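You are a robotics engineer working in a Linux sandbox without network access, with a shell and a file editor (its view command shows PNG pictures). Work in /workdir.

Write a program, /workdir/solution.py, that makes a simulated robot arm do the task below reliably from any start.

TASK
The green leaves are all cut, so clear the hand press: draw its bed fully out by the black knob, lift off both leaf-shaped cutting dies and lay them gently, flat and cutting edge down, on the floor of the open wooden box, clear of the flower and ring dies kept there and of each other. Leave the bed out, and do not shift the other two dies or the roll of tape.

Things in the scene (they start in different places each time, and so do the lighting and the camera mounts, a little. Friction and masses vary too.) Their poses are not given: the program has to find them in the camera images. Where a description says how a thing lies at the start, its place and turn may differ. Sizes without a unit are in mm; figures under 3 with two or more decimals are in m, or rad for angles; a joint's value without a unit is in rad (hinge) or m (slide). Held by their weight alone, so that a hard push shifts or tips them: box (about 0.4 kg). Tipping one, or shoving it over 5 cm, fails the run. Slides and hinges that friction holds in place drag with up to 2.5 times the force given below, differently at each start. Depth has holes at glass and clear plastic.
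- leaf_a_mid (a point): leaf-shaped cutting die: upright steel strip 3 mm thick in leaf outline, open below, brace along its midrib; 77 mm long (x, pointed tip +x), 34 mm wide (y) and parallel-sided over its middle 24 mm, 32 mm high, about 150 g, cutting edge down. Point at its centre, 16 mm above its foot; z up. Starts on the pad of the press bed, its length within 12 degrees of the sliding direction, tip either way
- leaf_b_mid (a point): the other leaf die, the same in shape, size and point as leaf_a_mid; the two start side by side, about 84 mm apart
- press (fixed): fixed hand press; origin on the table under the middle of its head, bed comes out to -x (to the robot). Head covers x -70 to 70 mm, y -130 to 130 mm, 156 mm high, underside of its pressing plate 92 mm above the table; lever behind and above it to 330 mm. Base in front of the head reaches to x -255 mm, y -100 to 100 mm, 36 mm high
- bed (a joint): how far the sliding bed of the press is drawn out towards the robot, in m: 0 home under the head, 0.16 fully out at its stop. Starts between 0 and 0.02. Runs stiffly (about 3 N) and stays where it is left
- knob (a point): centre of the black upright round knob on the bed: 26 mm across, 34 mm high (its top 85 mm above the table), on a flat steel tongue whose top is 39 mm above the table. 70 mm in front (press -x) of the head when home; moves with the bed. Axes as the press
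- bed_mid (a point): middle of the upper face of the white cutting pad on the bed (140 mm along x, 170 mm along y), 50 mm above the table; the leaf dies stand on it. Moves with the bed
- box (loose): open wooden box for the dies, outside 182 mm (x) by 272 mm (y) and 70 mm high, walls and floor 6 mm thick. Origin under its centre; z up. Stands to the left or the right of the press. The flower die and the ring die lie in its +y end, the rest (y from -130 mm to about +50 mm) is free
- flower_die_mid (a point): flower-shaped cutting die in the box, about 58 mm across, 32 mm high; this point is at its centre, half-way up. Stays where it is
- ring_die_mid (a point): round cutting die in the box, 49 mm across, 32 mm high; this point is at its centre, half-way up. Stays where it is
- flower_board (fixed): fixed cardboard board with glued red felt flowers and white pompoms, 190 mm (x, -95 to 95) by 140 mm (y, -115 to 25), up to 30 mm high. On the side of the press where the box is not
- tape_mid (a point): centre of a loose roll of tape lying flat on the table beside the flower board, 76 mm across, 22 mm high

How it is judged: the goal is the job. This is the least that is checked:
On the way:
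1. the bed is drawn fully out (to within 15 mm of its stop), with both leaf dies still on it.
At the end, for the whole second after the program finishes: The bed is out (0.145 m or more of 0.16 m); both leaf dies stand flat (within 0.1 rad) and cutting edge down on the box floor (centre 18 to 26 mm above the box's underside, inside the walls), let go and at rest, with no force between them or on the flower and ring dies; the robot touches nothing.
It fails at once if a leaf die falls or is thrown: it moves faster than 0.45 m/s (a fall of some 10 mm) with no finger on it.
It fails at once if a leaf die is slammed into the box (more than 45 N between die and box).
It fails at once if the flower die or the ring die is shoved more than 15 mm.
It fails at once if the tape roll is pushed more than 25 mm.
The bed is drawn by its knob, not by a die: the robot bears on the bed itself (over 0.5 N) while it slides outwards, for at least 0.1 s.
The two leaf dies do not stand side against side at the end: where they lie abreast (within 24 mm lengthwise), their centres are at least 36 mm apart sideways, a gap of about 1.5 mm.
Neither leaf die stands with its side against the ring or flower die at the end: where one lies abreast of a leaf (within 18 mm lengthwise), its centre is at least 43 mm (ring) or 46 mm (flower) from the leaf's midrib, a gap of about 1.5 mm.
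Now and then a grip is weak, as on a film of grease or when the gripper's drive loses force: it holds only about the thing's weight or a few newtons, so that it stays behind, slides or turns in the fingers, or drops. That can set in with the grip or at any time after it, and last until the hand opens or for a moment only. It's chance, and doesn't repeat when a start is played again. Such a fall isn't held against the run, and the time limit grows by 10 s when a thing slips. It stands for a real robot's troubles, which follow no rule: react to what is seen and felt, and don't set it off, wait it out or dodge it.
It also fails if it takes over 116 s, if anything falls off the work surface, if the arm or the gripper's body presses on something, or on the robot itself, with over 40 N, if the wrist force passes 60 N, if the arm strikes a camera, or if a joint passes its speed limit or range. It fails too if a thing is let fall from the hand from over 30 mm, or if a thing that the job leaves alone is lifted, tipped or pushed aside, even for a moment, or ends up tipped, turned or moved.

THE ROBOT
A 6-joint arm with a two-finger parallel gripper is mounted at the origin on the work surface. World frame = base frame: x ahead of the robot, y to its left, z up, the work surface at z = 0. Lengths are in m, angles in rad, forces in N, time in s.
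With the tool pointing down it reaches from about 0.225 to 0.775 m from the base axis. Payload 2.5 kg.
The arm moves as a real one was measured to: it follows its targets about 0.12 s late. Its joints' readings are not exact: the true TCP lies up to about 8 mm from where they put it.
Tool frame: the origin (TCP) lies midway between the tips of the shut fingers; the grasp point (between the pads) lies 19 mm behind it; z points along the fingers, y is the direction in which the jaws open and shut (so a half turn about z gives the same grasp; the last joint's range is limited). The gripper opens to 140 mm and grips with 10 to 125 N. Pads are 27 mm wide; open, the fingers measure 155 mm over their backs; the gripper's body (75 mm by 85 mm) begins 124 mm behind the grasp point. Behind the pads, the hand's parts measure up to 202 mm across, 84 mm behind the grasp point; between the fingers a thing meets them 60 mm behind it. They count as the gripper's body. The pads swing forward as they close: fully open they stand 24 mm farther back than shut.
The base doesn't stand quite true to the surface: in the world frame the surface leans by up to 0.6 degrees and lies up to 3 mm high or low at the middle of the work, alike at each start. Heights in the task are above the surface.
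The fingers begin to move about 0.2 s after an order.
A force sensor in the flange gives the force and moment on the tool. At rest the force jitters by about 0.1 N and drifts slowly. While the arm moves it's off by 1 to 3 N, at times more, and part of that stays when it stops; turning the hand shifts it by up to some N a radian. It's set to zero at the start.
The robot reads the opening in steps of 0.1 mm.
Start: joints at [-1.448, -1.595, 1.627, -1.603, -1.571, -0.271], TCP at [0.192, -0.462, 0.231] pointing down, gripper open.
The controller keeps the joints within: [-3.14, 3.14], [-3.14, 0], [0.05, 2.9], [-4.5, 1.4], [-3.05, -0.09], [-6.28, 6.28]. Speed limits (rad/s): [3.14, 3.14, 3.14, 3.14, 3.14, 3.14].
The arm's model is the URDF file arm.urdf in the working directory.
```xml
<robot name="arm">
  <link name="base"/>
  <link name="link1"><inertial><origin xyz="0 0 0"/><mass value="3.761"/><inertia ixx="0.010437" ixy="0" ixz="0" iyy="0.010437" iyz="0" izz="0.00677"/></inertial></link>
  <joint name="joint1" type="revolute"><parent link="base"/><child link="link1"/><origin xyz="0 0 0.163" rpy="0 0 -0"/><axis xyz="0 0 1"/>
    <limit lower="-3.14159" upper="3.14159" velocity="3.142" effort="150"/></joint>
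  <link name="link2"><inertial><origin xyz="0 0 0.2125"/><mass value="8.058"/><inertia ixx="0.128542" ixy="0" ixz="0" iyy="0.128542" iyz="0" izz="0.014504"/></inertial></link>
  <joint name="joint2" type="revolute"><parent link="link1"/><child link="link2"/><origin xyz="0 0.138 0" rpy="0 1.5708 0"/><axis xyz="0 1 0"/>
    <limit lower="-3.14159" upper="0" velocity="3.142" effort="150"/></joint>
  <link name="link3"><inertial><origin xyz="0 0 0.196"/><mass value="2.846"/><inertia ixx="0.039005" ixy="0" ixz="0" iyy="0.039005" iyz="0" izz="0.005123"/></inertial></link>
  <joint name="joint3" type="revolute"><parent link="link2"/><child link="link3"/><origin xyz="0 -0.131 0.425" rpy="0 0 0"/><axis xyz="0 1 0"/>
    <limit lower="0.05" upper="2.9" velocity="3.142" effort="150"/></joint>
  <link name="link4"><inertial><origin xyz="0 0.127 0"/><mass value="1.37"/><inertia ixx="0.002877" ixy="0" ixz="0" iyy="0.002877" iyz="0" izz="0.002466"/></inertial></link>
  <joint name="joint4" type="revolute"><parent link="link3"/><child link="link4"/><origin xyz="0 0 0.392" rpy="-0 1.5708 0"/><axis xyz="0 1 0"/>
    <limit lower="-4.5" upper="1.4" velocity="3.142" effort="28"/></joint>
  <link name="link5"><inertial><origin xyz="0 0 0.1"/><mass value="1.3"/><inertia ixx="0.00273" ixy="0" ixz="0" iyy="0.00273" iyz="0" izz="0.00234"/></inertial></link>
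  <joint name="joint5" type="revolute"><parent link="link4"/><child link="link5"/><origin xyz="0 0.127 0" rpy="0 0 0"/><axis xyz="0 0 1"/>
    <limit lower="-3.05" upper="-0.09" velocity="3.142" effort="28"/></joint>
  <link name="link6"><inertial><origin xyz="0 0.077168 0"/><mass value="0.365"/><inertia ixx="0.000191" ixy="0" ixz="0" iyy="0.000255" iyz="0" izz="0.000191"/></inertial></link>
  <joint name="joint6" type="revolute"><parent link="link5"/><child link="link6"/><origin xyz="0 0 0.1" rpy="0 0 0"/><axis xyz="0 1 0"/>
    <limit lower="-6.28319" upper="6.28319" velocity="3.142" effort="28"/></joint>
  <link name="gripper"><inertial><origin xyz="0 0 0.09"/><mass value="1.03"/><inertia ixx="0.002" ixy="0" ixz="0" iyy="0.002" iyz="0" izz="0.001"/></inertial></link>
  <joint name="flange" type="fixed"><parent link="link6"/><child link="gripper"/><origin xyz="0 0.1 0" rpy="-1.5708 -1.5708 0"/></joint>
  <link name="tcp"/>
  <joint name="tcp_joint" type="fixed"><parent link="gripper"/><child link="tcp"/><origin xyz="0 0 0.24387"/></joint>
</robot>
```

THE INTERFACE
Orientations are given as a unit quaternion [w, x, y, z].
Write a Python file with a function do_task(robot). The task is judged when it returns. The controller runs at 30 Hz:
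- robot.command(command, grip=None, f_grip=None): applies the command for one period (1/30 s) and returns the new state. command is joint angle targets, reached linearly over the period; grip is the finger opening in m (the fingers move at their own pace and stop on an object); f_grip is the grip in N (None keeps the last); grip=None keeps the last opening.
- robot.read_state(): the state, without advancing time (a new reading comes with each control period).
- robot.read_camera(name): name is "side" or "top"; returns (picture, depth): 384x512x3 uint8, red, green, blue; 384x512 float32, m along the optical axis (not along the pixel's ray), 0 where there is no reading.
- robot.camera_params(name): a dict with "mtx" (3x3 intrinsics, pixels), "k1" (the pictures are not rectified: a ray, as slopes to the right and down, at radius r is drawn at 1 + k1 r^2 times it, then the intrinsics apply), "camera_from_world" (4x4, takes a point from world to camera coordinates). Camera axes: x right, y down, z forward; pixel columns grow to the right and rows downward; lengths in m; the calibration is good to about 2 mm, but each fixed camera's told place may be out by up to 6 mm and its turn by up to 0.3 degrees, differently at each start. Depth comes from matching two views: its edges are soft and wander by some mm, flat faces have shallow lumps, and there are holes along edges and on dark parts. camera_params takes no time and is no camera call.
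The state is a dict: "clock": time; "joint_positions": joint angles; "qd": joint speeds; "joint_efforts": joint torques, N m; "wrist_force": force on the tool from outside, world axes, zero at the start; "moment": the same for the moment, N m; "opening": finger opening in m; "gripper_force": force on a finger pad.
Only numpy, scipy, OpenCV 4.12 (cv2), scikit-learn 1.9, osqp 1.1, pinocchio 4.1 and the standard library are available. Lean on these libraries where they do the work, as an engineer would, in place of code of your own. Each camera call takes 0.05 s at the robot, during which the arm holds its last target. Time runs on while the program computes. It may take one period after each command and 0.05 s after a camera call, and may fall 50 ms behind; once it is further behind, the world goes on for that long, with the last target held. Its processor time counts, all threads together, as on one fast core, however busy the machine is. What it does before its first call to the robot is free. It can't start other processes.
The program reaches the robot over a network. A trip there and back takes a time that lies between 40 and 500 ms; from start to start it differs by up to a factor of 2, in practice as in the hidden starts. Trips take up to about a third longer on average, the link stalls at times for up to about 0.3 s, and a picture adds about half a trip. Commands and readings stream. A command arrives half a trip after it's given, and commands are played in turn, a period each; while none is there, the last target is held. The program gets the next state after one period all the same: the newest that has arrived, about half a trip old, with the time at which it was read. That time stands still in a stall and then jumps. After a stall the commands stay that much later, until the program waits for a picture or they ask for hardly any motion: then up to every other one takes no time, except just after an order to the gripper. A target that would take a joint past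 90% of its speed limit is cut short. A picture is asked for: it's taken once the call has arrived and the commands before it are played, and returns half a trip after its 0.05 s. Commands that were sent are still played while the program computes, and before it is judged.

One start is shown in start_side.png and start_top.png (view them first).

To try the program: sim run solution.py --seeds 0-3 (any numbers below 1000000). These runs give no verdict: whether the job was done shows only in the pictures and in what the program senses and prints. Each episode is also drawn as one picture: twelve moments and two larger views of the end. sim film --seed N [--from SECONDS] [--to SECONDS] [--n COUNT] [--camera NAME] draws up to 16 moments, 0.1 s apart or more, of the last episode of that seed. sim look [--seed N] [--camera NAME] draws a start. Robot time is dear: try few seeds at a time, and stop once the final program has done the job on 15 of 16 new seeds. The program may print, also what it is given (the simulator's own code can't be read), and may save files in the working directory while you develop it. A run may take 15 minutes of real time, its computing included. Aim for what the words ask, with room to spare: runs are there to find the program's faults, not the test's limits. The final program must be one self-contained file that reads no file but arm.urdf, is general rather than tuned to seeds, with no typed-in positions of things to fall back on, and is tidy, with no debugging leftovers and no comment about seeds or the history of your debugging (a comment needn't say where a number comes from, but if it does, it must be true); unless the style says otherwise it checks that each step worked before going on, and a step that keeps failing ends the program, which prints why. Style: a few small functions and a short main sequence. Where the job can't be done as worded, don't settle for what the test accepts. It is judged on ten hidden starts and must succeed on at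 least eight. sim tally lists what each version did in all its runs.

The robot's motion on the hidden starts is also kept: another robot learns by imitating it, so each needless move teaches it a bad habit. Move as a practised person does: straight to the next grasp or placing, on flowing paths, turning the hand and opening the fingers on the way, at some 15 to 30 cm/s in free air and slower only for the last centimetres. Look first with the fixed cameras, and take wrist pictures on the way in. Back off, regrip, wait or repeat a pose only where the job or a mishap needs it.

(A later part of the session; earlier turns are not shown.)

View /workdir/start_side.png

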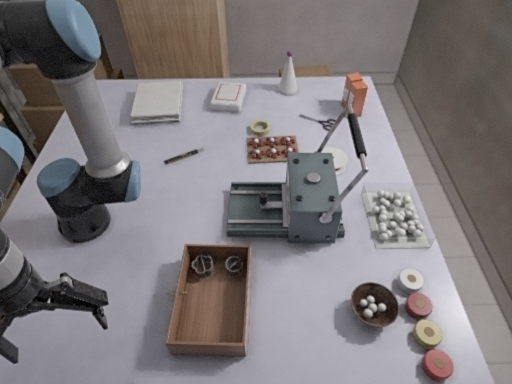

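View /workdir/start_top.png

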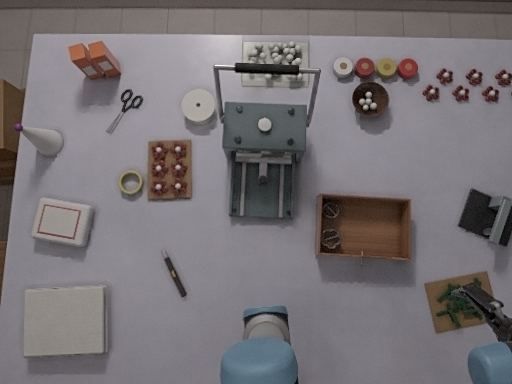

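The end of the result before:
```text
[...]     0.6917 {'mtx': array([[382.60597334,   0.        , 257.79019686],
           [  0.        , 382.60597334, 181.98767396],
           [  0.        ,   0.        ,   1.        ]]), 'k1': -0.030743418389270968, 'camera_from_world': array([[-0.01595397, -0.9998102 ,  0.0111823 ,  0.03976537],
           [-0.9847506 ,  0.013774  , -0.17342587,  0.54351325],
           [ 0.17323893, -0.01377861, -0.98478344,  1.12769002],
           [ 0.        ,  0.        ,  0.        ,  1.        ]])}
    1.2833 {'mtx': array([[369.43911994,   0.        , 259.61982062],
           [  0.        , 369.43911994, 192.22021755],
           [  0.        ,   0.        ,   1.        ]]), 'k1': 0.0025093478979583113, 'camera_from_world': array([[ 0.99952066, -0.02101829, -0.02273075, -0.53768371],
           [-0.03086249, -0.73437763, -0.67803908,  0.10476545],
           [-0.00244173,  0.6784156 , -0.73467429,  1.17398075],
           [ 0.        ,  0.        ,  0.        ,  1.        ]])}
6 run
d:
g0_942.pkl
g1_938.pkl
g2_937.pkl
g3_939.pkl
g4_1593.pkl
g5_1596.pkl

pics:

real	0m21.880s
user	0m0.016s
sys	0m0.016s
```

```bash
cd /workdir; cat > v.py <<'E'
import pickle,glob,cv2,numpy as np
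fs=sorted(glob.glob('d/g*.pkl'))
D=[pickle.load(open(f,'rb')) for f in fs]
for n in('top','side'):
    im=[d[n][0][0][...,::-1] for d in D]
    cv2.imwrite(f'pics/all_{n}.png',np.vstack([np.hstack(im[:3]),np.hstack(im[3:])]))
d=D[0]
def hm(d,n):
    p=d[n+'_p'];K=p['mtx'];dep=d[n][0][1]
    v,u=np.mgrid[:384,:512];x=(u-K[0,2])/K[0,0];y=(v-K[1,2])/K[1,1]
    a,b=x.copy(),y.copy()
    for _ in range(5):
        f=1+p['k1']*(a*a+b*b);a,b=x/f,y/f
    P=np.stack([a*dep,b*dep,dep],-1);T=np.linalg.inv(p['camera_from_world'])
    print(T[:3,3])
    return P@T[:3,:3].T+T[:3,3],dep>0
rows=[]
for n,sl in(('top',np.s_[50:290,130:430]),('side',np.s_[130:370,130:430])):
    W,ok=hm(d,n)
    c=cv2.applyColorMap(np.clip((W[...,2]+.01)/.12*255,0,255).astype('uint8'),cv2.COLORMAP_TURBO);c[~ok]=0
    rows.append(np.hstack([cv2.resize(x[sl],None,fx=3,fy=3,interpolation=cv2.INTER_NEAREST) for x in(d[n][0][0][...,::-1],c)]))
cv2.imwrite('pics/z.png',np.vstack(rows))
E
python3 v.py
```

View /workdir/pics/all_top.png

View /workdir/pics/all_side.png

View /workdir/pics/z.png

```text
[0.33060027 0.03591804 1.21327907]
[ 0.56046758 -0.72746996  0.91577711]
```

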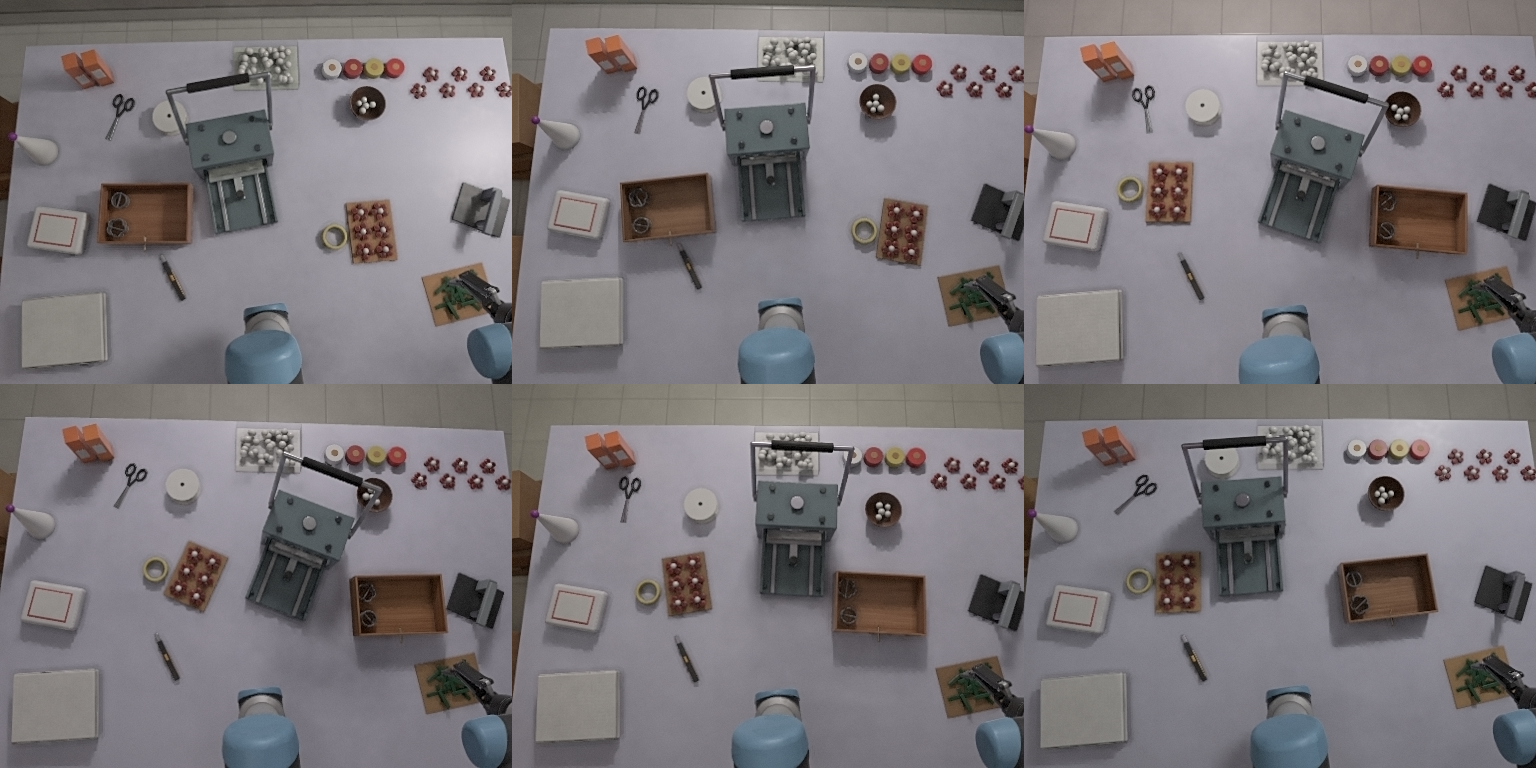

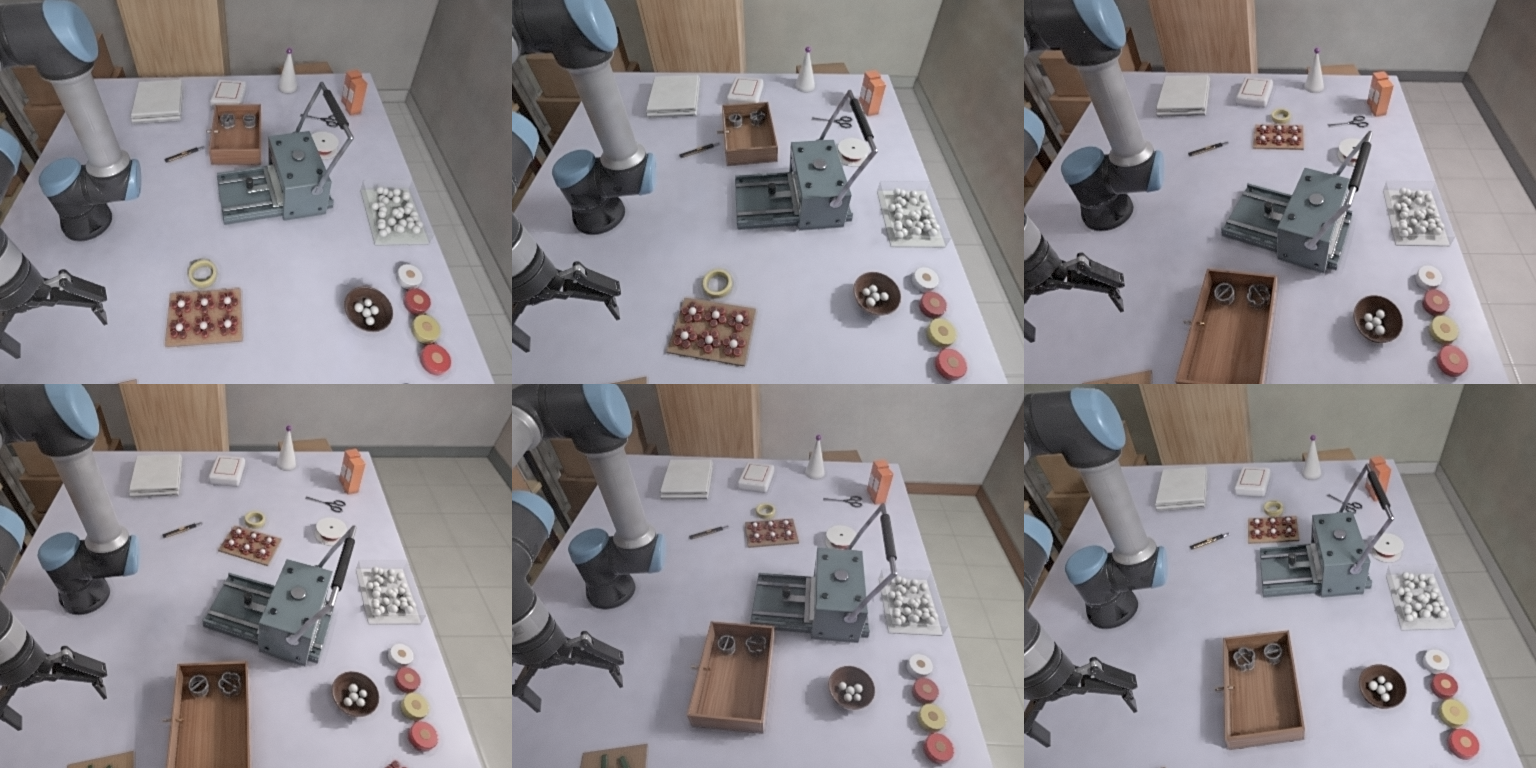

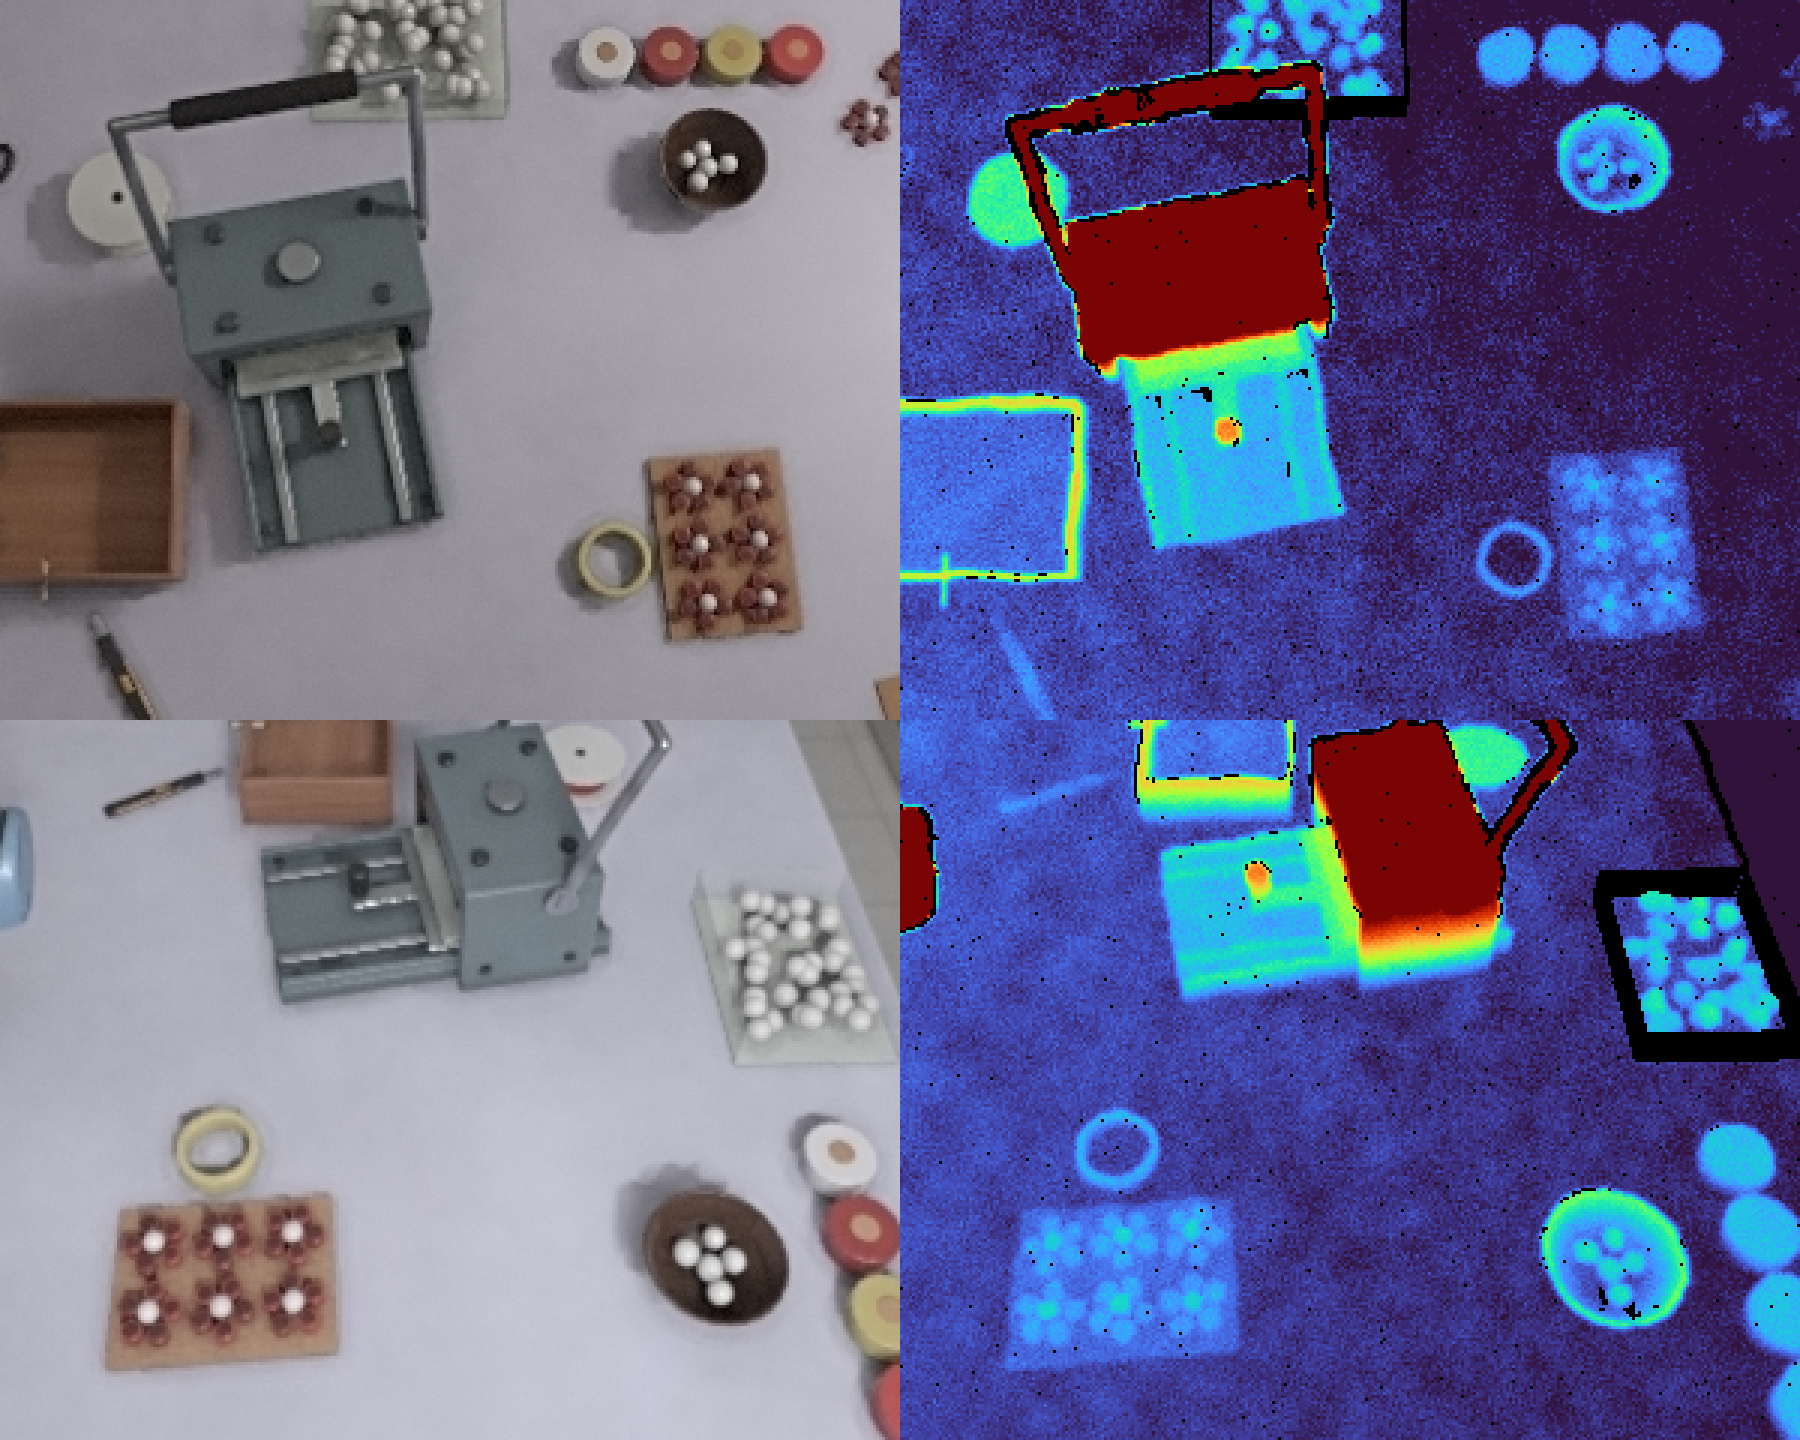

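```bash
cd /workdir; cat > an.py <<'E'
import pickle,glob,cv2,numpy as np
np.set_printoptions(precision=4,suppress=True,linewidth=150)
def cloud(p,dep):
    K=p['mtx']
    v,u=np.mgrid[:384,:512];x=(u-K[0,2])/K[0,0];y=(v-K[1,2])/K[1,1]
    a,b=x.copy(),y.copy()
    for _ in range(5):
        f=1+p['k1']*(a*a+b*b);a,b=x/f,y/f
    P=np.stack([a*dep,b*dep,dep],-1);T=np.linalg.inv(p['camera_from_world'])
    W=P@T[:3,:3].T+T[:3,3]; W[dep<=0]=np.nan
    return W
def plane(W):
    P=W.reshape(-1,3);P=P[(P[:,0]>.15)&(P[:,0]<.85)&(abs(P[:,1])<.5)&(abs(P[:,2])<.03)]
    A=np.c_[P[:,0]-.5,P[:,1],np.ones(len(P))];m=np.ones(len(P),bool)
    for t in(.01,.006,.004,.004,.004):
        c=np.linalg.lstsq(A[m],P[m,2],rcond=None)[0];m=abs(A@c-P[:,2])<t
    return c
def ortho(W,rgb,c,x0=.2,x1=.9,y0=-.55,y1=.55,res=.001):
    P=W.reshape(-1,3);h=P[:,2]-(c[0]*(P[:,0]-.5)+c[1]*P[:,1]+c[2]);ok=np.isfinite(h)
    P,h=P[ok],h[ok];o=np.argsort(h);P,h=P[o],h[o]
    im=np.zeros((int((x1-x0)/res),int((y1-y0)/res)),np.uint8)
    r=((x1-P[:,0])/res).astype(int);q=((y1-P[:,1])/res).astype(int);m=(r>=0)&(r<im.shape[0])&(q>=0)&(q<im.shape[1])
    im[r[m],q[m]]=np.clip((h[m]+.01)/.18*255,1,255)
    im=cv2.dilate(im,np.ones((3,3),np.uint8));o=cv2.applyColorMap(im,cv2.COLORMAP_TURBO);o[im==0]=0
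    return o
if __name__=='__main__':
  rows=[]
  for f in sorted(glob.glob('d/g*.pkl')):
    d=pickle.load(open(f,'rb'));r=[]
    for n in('top','side'):
        W=cloud(d[n+'_p'],d[n][0][1]);c=plane(W);print(n,c,plane(cloud(d[n+'_p'],d[n][1][1])),np.nanmedian(abs(d[n][0][1]-d[n][1][1])),end=' | ')
        r.append(ortho(W,0,c,.25,.85,-.5,.5))
    print();rows.append(np.hstack(r))
  cv2.imwrite('pics/z.png',np.vstack(rows[1:4]))
E
python3 an.py
```

View /workdir/pics/z.png

```text
top [-0.0077  0.0114 -0.0051] [-0.0074  0.0113 -0.0051] 0.0025669932 | side [-0.0077  0.0045 -0.0021] [-0.0083  0.0048 -0.0021] 0.0026658326 | 
top [-0.0072  0.0029 -0.0006] [-0.0071  0.0027 -0.0006] 0.0025467873 | side [-0.0051  0.0004 -0.0089] [-0.0051  0.0007 -0.0089] 0.0026261806 | 
top [-0.0068  0.0067 -0.0011] [-0.0073  0.0065 -0.0012] 0.0024683475 | side [-0.0109  0.0066 -0.0042] [-0.0112  0.0065 -0.0042] 0.002810359 | 
top [-0.0026  0.0054  0.002 ] [-0.003   0.0054  0.002 ] 0.0025399923 | side [-0.0017  0.0062 -0.002 ] [-0.0017  0.0058 -0.002 ] 0.0028111935 | 
top [-0.008   0.0048 -0.0062] [-0.0078  0.0049 -0.0062] 0.0026109219 | side [-0.0086  0.0075 -0.0004] [-0.0084  0.0075 -0.0004] 0.002723813 | 
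top [-0.0069  0.0061 -0.0029] [-0.0069  0.006  -0.0029] 0.0024939775 | side [-0.0049  0.0077  0.0044] [-0.005   0.0074  0.0043] 0.0027136803 |
```

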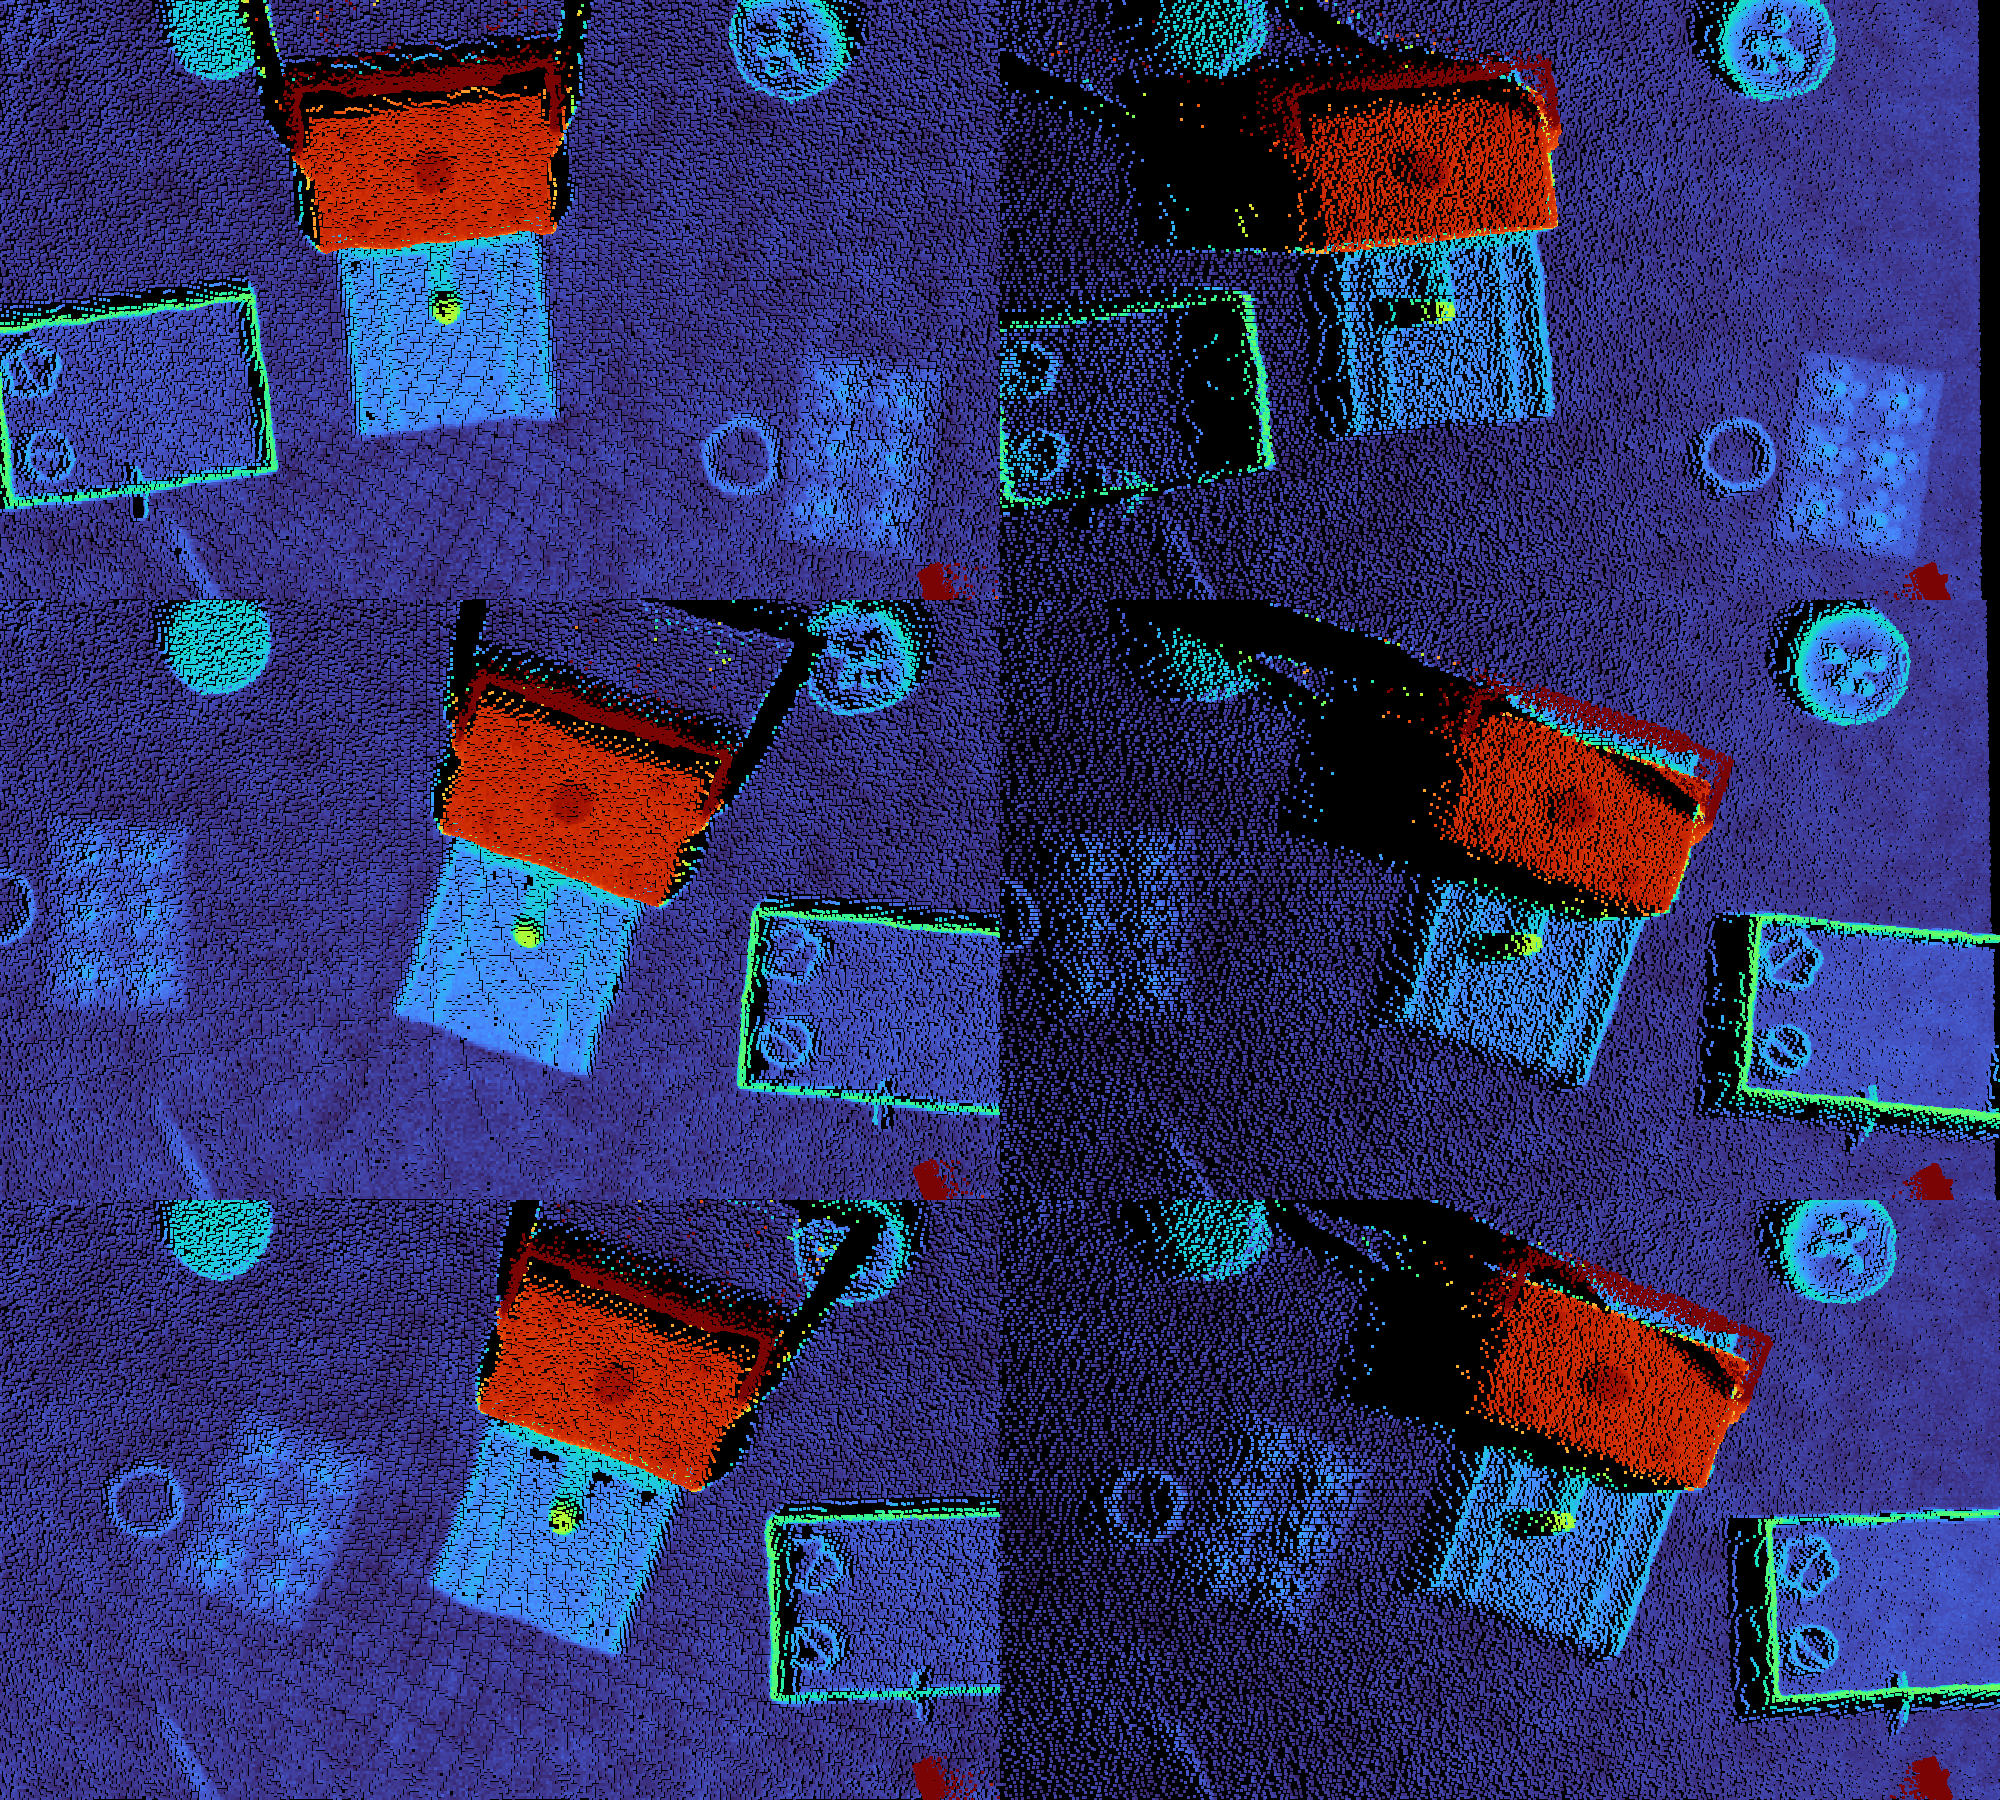

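```bash
cd /workdir; cat > per.py <<'E'
import cv2
import numpy as np
from scipy import ndimage, optimize

def rot(a):
    return np.array([[np.cos(a), -np.sin(a)], [np.sin(a), np.cos(a)]])
def to_world(pose, xy):
    return np.asarray(xy) @ rot(pose[2]).T + pose[:2]
def to_local(pose, xy):
    return (np.asarray(xy) - pose[:2]) @ rot(pose[2])

class Camera:
    def __init__(self, params):
        self.mtx, self.k1 = np.array(params["mtx"]), params["k1"]
        self.pose = np.linalg.inv(params["camera_from_world"])
        v, u = np.mgrid[:384, :512].astype(np.float32)
        s = cv2.undistortPoints(np.dstack([u, v]).reshape(-1, 1, 2), self.mtx, np.array([self.k1, 0, 0, 0])).reshape(384, 512, 2)
        self.rays = (np.dstack([s, np.ones_like(u)]) @ self.pose[:3, :3].T).astype(np.float32)
        self.table = None
    def load(self, rgb, depth):
        p = self.rays * np.where(depth > 0, depth, np.nan)[..., None] + self.pose[:3, 3].astype(np.float32)
        if self.table is None:
            q = p[::3, ::3].reshape(-1, 3)
            q = q[(abs(q[:, 0] - .5) < .35) & (abs(q[:, 1]) < .5) & (abs(q[:, 2]) < .03)]
            a, keep = np.c_[q[:, :2], np.ones(len(q))], slice(None)
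            for tol in (.01, .006, .004, .004, .004):
                self.table = np.linalg.lstsq(a[keep], q[keep, 2], rcond=None)[0]
                keep = abs(a @ self.table - q[:, 2]) < tol
        p[..., 2] -= p[..., :2] @ self.table[:2] + self.table[2]
        p[..., :2] += p[..., 2:] * self.table[:2]
        self.rgb, self.points = rgb.astype(np.float32), p
    def project(self, p):
        p = np.array(p, float)
        p[..., :2] -= p[..., 2:] * self.table[:2]
        p[..., 2] += p[..., :2] @ self.table[:2] + self.table[2]
        c = (p - self.pose[:3, 3]) @ self.pose[:3, :3]
        s = c[..., :2] / c[..., 2:]
        s = s * (1 + self.k1 * (s * s).sum(-1, keepdims=True))
        return s * np.diag(self.mtx)[:2] + self.mtx[:2, 2]
    def ortho(self, pose, xr, yr, h, res=.0005):
        x, y = np.meshgrid(np.arange(xr[1], xr[0], -res), np.arange(yr[1], yr[0], -res), indexing='ij')
        w = to_world(pose, np.dstack([x, y]))
        uv = self.project(np.dstack([w, np.full(x.shape, h)])).astype(np.float32)
        return cv2.remap(self.rgb, uv, None, cv2.INTER_CUBIC).clip(0,255).astype(np.uint8)[..., ::-1].copy()

def blobs(cam, lo, hi):
    p = cam.points
    m = (p[..., 2] > lo) & (p[..., 2] < hi) & (np.hypot(p[..., 0], p[..., 1]) > .2)
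    lab, n = ndimage.label(m, np.ones((3, 3)))
    return [p[lab == i] for i in np.flatnonzero(np.bincount(lab.ravel()) > 60) if i]

def rect(p):
    (x, y), (w, l), a = cv2.minAreaRect(p[:, :2].astype(np.float32) * 1000)
    a = np.radians(a)
    if w > l: w, l, a = l, w, a + np.pi / 2
    return np.array([x / 1000, y / 1000, (a + np.pi / 2) % np.pi - np.pi / 2]), np.array([w, l]) / 1000
E
cat > t1.py <<'E'
from per import *
import pickle,glob
np.set_printoptions(precision=4,suppress=True,linewidth=150)
rows=[]
for f in sorted(glob.glob('d/g*.pkl')):
    d=pickle.load(open(f,'rb'));r=[]
    for n in('top','side'):
        c=Camera(d[n+'_p']);c.load(*d[n][0])
        b=max(blobs(c,.149,.163),key=len);pose,sz=rect(b);print(n,pose,sz,np.median(b[:,2]))
        for h in(.156,.036):
            im=c.ortho(pose,(-.28,.1),(-.15,.15),h,.0007)
            k=lambda x,y:(int((.15-y)/.0007),int((.1-x)/.0007))
            if h>.1: cv2.rectangle(im,k(.07,.13),k(-.07,-.13),(0,0,255))
            else: cv2.rectangle(im,k(-.07,.1),k(-.255,-.1),(0,0,255))
            r.append(im)
    rows.append(np.hstack(r))
cv2.imwrite('pics/z.png',np.vstack(rows[:3]))
E
python3 t1.py
```

View /workdir/pics/z.png

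```text
top [0.6625 0.1192 0.1687] [0.1315 0.2529] 0.15095052
side [0.6647 0.1106 0.178 ] [0.1345 0.2714] 0.15086725
top [0.6737 0.0708 0.1032] [0.1338 0.267 ] 0.1509907
side [0.6759 0.0742 0.109 ] [0.1318 0.2765] 0.15096933
top [ 0.6403 -0.0789 -0.3551] [0.1325 0.255 ] 0.15104331
side [ 0.6414 -0.0644 -0.324 ] [0.1353 0.2873] 0.15092492
top [ 0.6618 -0.1112 -0.3578] [0.1339 0.263 ] 0.15093789
side [ 0.6667 -0.1108 -0.3546] [0.1365 0.2704] 0.15074709
top [ 0.7185 -0.0253 -0.0166] [0.1362 0.2434] 0.1509864
side [ 0.7227 -0.0417 -0.04  ] [0.1346 0.2487] 0.15058804
top [0.7159 0.1453 0.0648] [0.1341 0.2594] 0.15083283
side [0.715  0.1277 0.0524] [0.1337 0.2374] 0.15071411
```

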